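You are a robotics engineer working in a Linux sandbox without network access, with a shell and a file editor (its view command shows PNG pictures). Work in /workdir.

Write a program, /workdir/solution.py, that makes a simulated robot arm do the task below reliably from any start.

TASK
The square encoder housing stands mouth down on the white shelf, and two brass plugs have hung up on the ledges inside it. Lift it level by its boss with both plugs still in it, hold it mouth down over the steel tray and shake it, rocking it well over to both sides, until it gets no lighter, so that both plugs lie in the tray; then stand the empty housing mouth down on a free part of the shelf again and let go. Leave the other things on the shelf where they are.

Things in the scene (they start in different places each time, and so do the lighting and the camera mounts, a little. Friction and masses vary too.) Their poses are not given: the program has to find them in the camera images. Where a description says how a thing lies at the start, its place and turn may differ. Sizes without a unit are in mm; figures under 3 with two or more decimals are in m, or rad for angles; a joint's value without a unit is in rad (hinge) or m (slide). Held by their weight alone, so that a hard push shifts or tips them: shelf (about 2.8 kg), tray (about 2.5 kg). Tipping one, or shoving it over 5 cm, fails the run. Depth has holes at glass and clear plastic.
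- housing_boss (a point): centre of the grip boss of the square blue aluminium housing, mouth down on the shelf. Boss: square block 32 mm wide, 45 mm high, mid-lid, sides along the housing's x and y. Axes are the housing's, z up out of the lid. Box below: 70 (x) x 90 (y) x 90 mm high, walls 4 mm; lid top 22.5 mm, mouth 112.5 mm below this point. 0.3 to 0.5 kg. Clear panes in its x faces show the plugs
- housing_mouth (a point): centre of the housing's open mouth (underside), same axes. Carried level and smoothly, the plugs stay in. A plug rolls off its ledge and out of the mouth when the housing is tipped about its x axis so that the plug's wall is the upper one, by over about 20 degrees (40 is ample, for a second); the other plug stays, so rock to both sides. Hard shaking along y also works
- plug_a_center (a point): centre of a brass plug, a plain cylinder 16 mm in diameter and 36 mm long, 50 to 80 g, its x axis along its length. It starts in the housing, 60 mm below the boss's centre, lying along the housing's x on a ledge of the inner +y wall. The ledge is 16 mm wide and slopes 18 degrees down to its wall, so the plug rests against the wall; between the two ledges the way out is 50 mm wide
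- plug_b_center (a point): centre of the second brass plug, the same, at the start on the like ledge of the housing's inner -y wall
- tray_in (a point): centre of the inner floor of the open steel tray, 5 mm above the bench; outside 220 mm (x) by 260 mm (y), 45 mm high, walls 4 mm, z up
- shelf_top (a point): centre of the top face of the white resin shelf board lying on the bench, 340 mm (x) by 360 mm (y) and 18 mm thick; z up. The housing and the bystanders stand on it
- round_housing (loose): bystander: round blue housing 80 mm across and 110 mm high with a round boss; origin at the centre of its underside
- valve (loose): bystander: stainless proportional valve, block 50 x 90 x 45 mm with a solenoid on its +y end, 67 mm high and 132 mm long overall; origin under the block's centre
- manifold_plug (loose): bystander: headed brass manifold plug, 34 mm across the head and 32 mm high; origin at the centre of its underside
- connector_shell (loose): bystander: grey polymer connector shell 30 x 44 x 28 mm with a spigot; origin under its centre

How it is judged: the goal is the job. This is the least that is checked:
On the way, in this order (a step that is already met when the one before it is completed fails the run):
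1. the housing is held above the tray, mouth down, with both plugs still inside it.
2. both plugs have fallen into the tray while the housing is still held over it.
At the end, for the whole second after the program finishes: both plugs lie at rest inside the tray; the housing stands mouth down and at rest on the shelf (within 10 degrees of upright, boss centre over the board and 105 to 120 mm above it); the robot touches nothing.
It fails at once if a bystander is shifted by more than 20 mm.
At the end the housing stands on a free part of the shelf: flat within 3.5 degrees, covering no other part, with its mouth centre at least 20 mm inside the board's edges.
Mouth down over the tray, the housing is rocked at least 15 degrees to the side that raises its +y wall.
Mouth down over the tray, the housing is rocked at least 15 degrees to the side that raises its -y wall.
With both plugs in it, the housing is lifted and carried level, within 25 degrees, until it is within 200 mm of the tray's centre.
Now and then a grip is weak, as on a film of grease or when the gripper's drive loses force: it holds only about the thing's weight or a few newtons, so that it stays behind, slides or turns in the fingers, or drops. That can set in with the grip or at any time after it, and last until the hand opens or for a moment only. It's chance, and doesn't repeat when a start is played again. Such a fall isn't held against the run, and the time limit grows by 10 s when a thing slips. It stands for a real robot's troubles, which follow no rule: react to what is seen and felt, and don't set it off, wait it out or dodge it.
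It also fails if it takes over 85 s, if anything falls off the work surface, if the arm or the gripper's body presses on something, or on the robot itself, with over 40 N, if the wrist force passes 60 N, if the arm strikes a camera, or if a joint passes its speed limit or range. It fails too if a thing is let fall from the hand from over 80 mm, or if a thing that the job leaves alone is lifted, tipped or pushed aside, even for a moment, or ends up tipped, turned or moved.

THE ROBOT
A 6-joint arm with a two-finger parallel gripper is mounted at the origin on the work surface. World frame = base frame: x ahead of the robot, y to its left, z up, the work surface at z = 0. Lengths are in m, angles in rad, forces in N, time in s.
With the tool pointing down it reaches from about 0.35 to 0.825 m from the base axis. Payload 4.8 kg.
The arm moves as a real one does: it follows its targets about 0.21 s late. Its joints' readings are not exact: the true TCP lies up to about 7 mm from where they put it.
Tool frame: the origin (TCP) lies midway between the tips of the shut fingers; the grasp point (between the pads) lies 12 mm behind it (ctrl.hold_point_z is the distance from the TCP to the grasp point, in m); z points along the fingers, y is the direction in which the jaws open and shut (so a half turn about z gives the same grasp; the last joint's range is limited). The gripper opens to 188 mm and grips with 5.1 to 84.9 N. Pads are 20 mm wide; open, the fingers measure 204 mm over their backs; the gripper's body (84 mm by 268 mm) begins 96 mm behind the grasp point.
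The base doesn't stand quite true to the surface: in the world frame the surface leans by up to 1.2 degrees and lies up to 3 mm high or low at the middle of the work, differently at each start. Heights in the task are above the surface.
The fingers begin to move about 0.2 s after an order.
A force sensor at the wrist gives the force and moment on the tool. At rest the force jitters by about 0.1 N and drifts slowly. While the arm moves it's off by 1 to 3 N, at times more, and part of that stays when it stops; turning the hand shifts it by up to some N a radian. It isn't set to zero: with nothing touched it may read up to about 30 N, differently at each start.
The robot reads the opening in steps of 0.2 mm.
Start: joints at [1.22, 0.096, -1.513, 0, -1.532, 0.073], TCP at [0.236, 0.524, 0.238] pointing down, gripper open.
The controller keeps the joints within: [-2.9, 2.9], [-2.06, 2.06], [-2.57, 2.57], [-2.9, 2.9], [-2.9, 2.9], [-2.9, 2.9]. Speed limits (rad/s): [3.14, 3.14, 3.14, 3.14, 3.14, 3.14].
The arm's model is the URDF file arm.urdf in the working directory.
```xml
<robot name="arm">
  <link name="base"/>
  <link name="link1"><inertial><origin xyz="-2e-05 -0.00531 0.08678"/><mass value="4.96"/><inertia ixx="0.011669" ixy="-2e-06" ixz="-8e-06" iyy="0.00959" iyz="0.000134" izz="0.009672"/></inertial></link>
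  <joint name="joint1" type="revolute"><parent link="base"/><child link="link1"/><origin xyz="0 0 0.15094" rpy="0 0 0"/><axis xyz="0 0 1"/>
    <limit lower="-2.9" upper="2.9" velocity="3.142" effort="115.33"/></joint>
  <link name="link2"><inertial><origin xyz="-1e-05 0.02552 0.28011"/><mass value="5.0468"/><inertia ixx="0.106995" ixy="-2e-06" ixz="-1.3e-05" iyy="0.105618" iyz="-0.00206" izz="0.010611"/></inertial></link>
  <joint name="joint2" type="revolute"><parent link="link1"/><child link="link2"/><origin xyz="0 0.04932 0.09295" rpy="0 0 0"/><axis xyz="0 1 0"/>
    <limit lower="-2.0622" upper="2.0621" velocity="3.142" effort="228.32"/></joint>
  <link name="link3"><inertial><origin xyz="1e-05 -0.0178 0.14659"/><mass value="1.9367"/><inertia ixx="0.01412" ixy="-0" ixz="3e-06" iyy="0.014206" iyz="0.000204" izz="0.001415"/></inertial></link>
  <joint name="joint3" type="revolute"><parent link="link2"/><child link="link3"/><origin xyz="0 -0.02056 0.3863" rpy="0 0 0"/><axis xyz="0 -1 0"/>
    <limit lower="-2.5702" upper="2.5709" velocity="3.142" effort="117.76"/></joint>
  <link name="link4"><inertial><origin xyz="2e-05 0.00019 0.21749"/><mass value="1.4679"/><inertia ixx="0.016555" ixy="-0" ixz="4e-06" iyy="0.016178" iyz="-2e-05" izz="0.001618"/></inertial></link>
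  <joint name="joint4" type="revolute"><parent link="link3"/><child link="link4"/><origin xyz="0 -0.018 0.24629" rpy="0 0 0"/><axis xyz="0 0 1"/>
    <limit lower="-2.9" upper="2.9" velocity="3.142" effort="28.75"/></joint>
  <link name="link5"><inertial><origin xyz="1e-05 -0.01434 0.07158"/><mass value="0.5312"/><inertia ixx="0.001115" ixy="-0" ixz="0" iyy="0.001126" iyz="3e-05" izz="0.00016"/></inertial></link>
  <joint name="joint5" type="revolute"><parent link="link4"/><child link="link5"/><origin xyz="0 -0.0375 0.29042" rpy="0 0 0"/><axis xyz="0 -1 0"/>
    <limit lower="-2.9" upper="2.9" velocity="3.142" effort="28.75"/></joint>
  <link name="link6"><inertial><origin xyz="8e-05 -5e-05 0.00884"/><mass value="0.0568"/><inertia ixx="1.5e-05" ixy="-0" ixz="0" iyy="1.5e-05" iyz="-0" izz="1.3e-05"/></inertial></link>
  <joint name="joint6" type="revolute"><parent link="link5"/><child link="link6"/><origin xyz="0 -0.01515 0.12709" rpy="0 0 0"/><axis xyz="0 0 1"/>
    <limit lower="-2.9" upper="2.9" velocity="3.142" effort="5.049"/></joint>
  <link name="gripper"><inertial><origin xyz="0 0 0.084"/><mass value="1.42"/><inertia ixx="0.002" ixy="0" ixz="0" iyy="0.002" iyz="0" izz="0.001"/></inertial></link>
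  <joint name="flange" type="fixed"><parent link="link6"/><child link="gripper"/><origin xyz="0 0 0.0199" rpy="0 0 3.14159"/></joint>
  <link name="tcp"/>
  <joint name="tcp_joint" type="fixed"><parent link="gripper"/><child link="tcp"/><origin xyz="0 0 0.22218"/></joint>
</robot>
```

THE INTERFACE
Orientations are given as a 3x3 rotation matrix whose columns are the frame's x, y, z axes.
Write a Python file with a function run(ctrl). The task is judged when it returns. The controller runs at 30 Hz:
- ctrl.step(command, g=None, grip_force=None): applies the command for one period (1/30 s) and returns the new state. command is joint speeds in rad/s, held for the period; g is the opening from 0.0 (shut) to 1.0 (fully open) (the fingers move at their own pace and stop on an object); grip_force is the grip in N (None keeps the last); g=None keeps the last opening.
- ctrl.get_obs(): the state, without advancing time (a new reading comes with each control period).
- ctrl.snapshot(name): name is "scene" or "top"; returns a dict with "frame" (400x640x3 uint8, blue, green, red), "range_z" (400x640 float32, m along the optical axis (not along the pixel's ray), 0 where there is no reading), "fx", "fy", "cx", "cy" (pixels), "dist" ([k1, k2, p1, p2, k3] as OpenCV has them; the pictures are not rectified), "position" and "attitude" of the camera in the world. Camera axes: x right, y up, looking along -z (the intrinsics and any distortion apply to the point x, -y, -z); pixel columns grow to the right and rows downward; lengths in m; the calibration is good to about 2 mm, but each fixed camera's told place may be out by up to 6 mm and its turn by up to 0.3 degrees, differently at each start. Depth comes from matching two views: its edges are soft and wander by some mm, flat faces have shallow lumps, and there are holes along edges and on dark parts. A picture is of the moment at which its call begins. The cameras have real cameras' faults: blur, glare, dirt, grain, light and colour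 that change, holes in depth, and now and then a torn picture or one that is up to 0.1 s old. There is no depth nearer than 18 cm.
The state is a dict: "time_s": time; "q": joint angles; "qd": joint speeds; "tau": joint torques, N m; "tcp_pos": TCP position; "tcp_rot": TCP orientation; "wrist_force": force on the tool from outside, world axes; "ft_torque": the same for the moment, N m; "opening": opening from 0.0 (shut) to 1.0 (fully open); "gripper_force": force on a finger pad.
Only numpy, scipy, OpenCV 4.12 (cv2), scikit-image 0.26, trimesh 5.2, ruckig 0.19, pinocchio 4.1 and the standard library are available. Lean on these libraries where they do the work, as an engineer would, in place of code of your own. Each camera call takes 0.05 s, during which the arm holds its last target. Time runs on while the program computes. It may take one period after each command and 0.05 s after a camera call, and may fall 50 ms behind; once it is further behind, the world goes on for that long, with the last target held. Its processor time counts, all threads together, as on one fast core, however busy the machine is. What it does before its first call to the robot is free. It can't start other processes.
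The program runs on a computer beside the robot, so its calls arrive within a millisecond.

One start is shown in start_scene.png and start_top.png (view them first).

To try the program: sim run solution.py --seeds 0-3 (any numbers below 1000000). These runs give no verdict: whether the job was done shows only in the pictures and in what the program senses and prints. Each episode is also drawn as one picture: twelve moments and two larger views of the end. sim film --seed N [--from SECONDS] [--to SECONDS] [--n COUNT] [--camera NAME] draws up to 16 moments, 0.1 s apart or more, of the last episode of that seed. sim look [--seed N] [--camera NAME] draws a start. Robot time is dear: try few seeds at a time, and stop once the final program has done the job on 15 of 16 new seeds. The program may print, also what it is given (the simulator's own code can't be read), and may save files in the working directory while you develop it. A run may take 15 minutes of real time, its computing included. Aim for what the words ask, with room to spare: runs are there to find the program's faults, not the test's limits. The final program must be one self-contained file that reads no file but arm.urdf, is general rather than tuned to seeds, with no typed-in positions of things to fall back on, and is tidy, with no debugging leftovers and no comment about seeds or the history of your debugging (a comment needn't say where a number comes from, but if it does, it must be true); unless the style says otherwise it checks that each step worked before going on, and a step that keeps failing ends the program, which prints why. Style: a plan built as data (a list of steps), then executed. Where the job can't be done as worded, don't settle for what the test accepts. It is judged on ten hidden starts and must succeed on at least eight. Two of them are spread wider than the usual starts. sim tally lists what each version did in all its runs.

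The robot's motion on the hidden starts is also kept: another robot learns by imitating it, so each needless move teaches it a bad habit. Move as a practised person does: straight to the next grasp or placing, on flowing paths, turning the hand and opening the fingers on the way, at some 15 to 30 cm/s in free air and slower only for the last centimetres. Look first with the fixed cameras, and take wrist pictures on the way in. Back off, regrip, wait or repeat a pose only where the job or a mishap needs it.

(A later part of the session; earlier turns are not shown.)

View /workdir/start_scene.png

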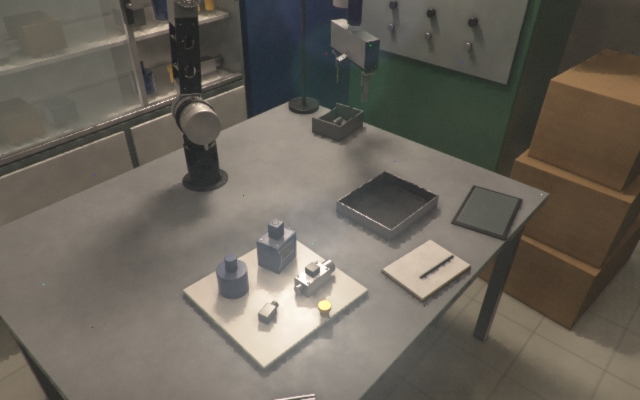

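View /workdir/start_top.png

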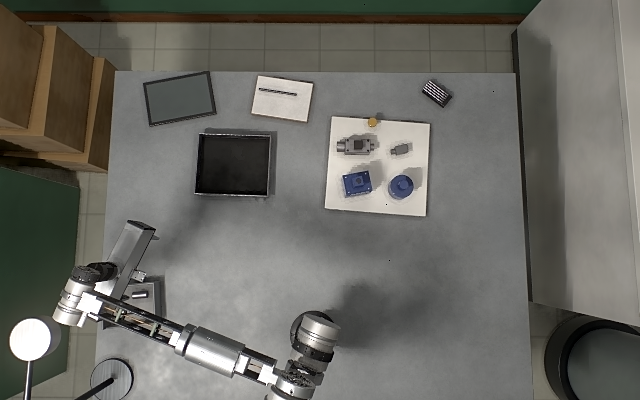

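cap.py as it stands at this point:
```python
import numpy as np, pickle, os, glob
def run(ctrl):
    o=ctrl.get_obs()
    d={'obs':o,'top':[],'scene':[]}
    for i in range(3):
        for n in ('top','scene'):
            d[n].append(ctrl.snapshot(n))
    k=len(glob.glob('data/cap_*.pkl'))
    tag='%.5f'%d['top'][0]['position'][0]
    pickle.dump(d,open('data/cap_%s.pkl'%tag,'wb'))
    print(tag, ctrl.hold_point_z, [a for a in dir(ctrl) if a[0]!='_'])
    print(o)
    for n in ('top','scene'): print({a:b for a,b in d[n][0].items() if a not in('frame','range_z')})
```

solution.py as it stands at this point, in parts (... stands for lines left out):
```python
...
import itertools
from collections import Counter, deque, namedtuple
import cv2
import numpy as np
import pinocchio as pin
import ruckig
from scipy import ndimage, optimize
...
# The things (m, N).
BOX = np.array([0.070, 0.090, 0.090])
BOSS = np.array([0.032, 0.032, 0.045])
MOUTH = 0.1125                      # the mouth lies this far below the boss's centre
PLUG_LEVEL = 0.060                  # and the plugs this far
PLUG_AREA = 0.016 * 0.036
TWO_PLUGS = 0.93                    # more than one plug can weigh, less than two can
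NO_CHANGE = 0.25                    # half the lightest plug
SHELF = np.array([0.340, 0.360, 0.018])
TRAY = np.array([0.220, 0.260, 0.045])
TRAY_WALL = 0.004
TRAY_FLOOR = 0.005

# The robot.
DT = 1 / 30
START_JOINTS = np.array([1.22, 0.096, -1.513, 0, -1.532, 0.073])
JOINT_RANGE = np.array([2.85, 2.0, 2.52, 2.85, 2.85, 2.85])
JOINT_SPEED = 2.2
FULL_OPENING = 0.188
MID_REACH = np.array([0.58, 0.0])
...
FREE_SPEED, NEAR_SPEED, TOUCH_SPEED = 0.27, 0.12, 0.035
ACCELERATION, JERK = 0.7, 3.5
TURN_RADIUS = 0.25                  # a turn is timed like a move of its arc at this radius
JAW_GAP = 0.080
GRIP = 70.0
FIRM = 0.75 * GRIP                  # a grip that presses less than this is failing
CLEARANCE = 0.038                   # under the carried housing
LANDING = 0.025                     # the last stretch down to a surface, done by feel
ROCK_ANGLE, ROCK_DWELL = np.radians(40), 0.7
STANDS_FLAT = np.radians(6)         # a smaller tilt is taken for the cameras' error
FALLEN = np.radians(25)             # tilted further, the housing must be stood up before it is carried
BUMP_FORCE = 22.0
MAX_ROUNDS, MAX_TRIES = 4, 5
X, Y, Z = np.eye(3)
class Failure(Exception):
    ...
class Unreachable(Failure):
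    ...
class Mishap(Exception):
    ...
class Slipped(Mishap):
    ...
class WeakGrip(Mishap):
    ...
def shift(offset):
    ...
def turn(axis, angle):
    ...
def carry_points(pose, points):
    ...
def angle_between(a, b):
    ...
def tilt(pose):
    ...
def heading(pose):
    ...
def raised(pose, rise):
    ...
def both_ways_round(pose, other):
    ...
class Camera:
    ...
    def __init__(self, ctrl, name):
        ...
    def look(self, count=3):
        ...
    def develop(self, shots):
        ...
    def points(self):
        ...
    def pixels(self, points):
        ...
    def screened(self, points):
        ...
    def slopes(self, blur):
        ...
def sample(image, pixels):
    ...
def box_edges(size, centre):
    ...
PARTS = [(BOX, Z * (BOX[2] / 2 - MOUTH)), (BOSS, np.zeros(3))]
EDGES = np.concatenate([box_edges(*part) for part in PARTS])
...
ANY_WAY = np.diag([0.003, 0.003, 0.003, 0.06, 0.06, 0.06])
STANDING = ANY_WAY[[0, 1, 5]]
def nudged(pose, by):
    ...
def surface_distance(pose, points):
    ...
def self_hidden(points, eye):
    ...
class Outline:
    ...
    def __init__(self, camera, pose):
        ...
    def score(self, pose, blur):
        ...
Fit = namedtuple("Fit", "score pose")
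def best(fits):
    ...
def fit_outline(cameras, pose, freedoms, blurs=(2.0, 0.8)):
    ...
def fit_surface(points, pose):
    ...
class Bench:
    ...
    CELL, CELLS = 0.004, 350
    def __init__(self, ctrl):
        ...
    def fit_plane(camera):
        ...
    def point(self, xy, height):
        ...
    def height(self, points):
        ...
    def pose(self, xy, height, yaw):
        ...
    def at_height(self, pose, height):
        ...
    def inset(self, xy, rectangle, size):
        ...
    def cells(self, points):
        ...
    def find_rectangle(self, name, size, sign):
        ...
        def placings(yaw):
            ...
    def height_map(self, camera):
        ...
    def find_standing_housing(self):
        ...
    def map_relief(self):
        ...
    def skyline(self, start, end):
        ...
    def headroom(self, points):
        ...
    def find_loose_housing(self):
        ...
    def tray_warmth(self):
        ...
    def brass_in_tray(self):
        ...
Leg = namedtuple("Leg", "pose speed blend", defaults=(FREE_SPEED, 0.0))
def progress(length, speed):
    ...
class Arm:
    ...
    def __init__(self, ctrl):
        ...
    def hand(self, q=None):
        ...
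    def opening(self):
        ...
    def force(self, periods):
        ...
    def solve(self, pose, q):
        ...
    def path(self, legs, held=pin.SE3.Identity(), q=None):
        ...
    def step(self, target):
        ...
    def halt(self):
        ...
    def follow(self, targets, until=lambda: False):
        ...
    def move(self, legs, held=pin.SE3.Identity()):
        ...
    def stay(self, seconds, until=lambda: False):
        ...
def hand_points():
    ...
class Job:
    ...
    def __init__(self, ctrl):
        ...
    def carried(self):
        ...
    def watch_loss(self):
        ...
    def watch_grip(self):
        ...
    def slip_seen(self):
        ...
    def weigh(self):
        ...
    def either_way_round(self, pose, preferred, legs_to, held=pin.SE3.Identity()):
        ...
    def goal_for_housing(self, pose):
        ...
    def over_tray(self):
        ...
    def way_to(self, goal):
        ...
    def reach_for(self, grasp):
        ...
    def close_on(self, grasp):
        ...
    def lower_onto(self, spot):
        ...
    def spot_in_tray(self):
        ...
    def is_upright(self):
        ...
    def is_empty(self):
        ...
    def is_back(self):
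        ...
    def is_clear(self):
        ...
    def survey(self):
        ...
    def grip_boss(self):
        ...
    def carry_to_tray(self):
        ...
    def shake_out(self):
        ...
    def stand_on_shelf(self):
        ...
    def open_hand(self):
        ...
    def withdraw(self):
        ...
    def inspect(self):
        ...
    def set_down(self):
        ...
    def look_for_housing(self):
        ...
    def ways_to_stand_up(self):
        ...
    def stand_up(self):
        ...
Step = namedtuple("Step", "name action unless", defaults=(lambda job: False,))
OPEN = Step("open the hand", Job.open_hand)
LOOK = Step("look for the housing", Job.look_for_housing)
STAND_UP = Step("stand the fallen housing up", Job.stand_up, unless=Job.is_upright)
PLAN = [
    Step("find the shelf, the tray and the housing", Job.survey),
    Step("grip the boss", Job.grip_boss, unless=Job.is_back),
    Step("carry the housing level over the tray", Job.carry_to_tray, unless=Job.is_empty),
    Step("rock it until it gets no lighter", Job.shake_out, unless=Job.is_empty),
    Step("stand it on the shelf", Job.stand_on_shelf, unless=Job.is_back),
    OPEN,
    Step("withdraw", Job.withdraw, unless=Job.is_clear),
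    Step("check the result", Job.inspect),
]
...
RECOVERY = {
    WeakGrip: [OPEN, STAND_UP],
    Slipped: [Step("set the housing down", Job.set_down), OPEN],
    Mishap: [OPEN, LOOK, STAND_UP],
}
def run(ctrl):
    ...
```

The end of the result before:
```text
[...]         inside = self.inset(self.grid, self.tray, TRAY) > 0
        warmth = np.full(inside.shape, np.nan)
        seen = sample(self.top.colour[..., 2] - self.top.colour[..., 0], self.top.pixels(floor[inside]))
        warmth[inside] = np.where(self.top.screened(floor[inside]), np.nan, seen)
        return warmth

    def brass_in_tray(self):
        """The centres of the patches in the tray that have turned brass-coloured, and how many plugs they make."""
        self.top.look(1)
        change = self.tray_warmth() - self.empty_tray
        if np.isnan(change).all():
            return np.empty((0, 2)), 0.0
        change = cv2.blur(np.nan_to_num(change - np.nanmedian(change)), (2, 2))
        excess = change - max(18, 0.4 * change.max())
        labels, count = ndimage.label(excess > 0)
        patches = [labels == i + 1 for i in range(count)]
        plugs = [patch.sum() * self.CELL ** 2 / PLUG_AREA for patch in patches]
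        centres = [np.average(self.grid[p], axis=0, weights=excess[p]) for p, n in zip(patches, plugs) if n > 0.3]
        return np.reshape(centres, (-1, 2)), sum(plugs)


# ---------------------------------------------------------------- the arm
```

```bash
cd /workdir; sed -i 's/NO_CHANGE = 0.25                    # half the lightest plug/NO_CHANGE = 0.25                    # about half the lightest plug/' solution.py; sim run solution.py --seeds 1000-1007 | grep -v '^  printed'
```

```text
seed 1000: ran (21.97 s, 1.2 s of it while the program computed)
  peaks (forces smoothed over 0.04 s; joint_speed as a share of its limit): {'wrist_N': 15.71, 'joint_speed': 0.35}
    rocked the housing from 4.43 N down to 3.26 N
    the housing stands on the shelf; brass seen in the tray: 3.0 plugs' worth
    done
seed 1001: ran (21.99 s, 0.69 s of it while the program computed)
  peaks (forces smoothed over 0.04 s; joint_speed as a share of its limit): {'wrist_N': 9.62, 'joint_speed': 0.34}
    rocked the housing from 5.70 N down to 4.38 N
    the housing stands on the shelf; brass seen in the tray: 1.8 plugs' worth
    done
seed 1002: ran (30.27 s, 0.56 s of it while the program computed)
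  peaks (forces smoothed over 0.04 s; joint_speed as a share of its limit): {'wrist_N': 7.38, 'joint_speed': 0.34}
    rocked the housing from 5.02 N down to 4.13 N
    the housing stands on the shelf; brass seen in the tray: 2.4 plugs' worth
    done
seed 1003: ran (21.42 s, 0.56 s of it while the program computed)
  peaks (forces smoothed over 0.04 s; joint_speed as a share of its limit): {'wrist_N': 14.32, 'joint_speed': 0.35}
    rocked the housing from 5.57 N down to 4.45 N
    the housing stands on the shelf; brass seen in the tray: 1.4 plugs' worth
    done
seed 1004: ran (20.77 s, 0.61 s of it while the program computed)
  peaks (forces smoothed over 0.04 s; joint_speed as a share of its limit): {'wrist_N': 10.79, 'joint_speed': 0.35}
    rocked the housing from 5.88 N down to 4.78 N
    the housing stands on the shelf; brass seen in the tray: 2.8 plugs' worth
    done
seed 1005: ran (23.28 s, 0.72 s of it while the program computed)
  peaks (forces smoothed over 0.04 s; joint_speed as a share of its limit): {'wrist_N': 9.96, 'joint_speed': 0.34}
    rocked the housing from 5.69 N down to 4.24 N
    the housing stands on the shelf; brass seen in the tray: 2.2 plugs' worth
    done
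seed 1006: ran (25.2 s, 0.7 s of it while the program computed)
  peaks (forces smoothed over 0.04 s; joint_speed as a share of its limit): {'wrist_N': 12.25, 'joint_speed': 0.35}
    rocked the housing from 4.60 N down to 3.39 N
    the housing stands on the shelf; brass seen in the tray: 2.4 plugs' worth
    done
seed 1007: ran (21.73 s, 0.97 s of it while the program computed)
  peaks (forces smoothed over 0.04 s; joint_speed as a share of its limit): {'wrist_N': 7.56, 'joint_speed': 0.36}
    rocked the housing from 5.77 N down to 4.38 N
    the housing stands on the shelf; brass seen in the tray: 2.5 plugs' worth
    done
seed 1000 drawn, picture: /workdir/pics/film_48_1000.png
seed 1001 drawn, picture: /workdir/pics/film_48_1001.png
seed 1002 drawn, picture: /workdir/pics/film_48_1002.png
seed 1003 drawn, picture: /workdir/pics/film_48_1003.png
seed 1004 drawn, picture: /workdir/pics/film_48_1004.png
seed 1005 drawn, picture: /workdir/pics/film_48_1005.png
seed 1006 drawn, picture: /workdir/pics/film_48_1006.png
seed 1007 drawn, picture: /workdir/pics/film_48_1007.png
8 run
```

```bash
cd /workdir; cat > ends.py <<'E'
import cv2,sys,numpy as np
ims=[]
for f in sys.argv[1:]:
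    a=cv2.imread(f);t=a[675:];im=np.hstack([t[130:330,140:480],t[140:340,720:1100]]);im=cv2.resize(im,None,fx=1.35,fy=1.35,interpolation=cv2.INTER_CUBIC);cv2.putText(im,f[-8:-4],(4,18),0,.6,(0,255,255));ims.append(im)
cv2.imwrite('m.png',np.vstack([np.hstack(ims[i:i+2]) for i in range(0,len(ims),2)]))
E
python ends.py pics/film_48_100*.png
```

View /workdir/m.png

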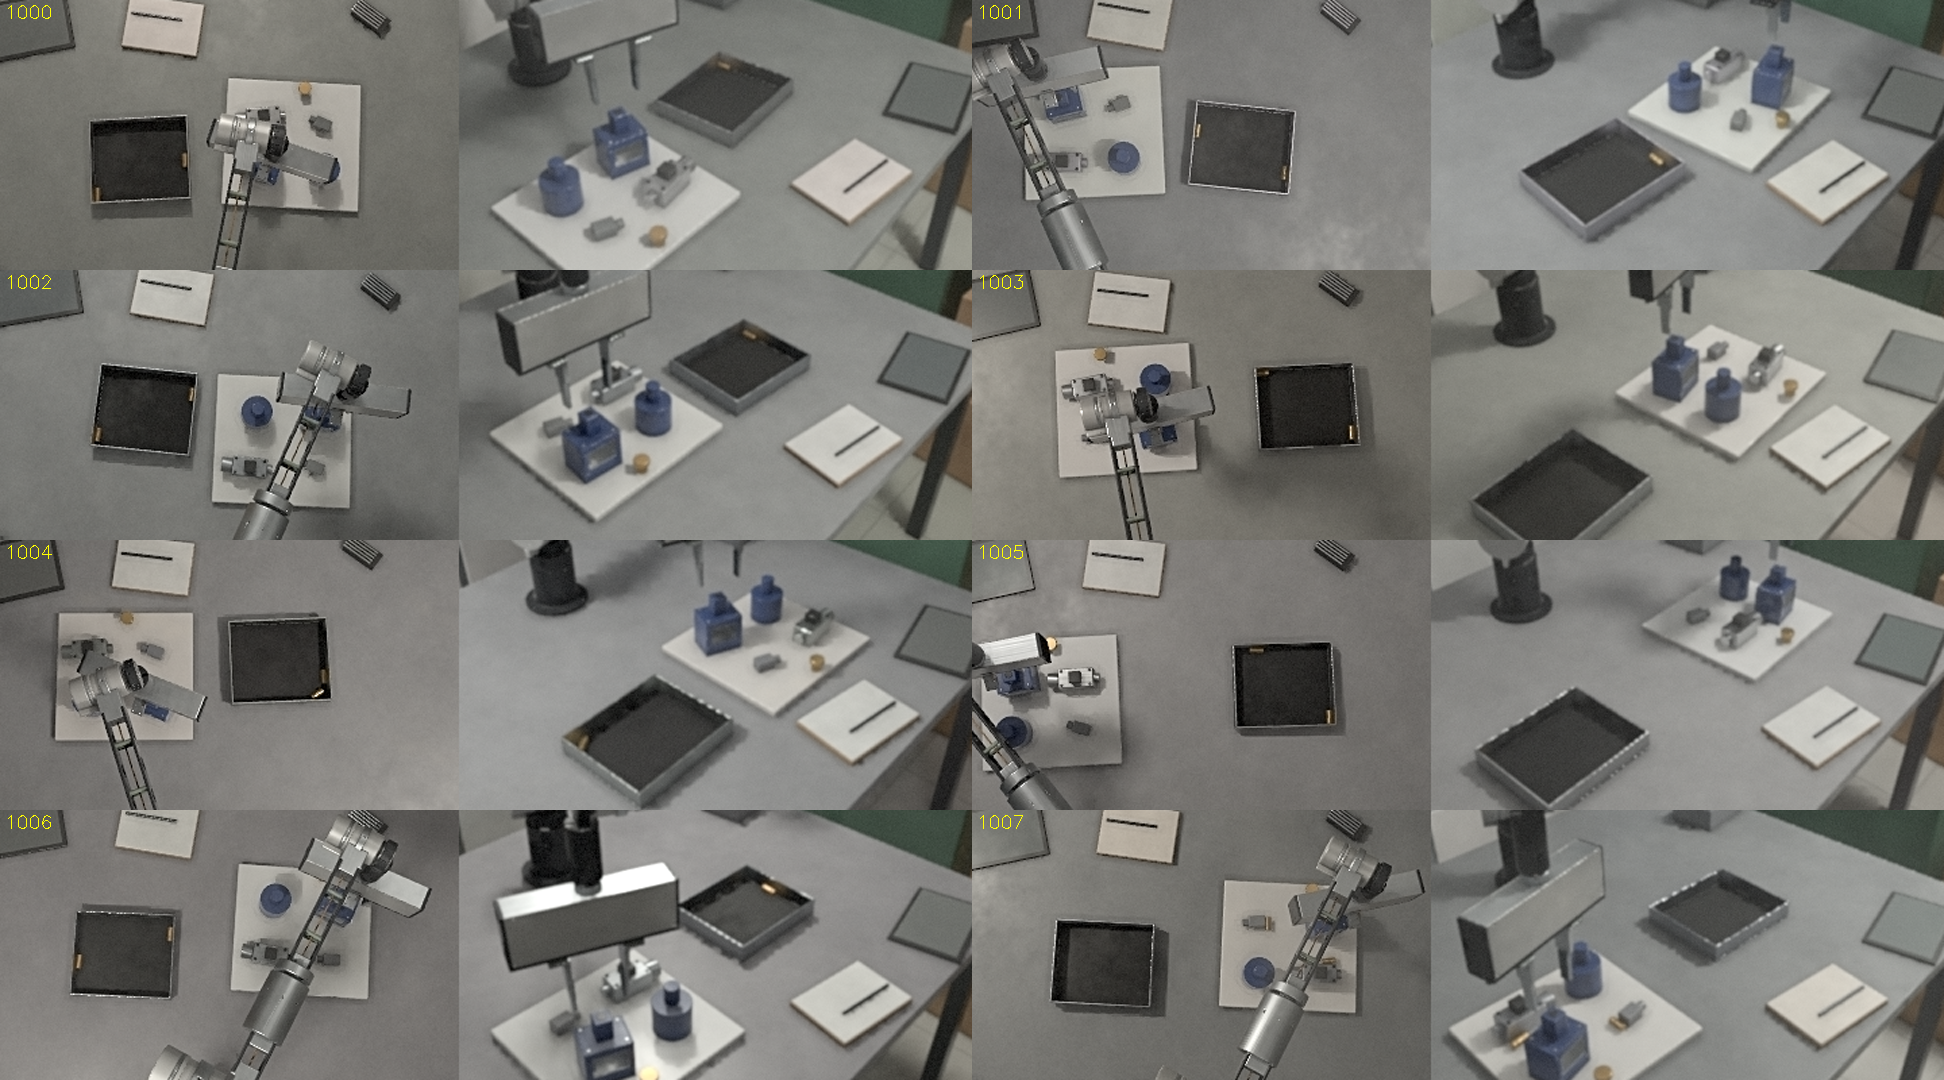

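View /workdir/pics/film_48_1007.png

```bash
cd /workdir; sim run cap.py --seeds 1007 | head -4 | cut -c1-100; ls -t data | head -1
```

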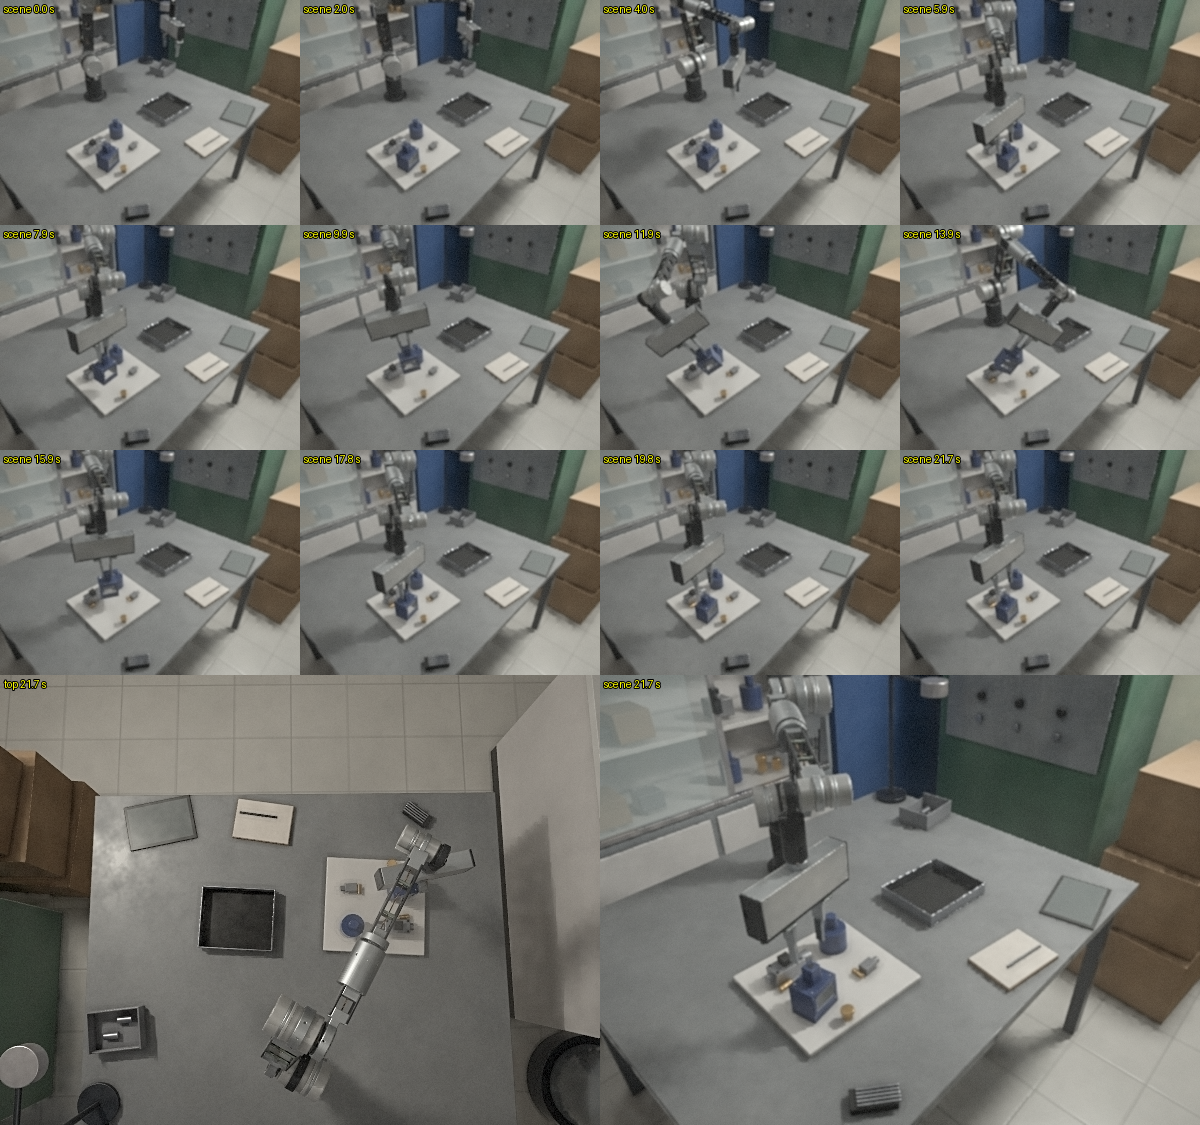

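```text
seed 1007: ran (1.6 s)
  peaks (forces smoothed over 0.04 s; joint_speed as a share of its limit): {'wrist_N': 0.16, 'joint
  printed:
    0.27688 0.0115 ['IKError', 'get_obs', 'hold_point_z', 'snapshot', 'step']
cap_0.27688.pkl
```

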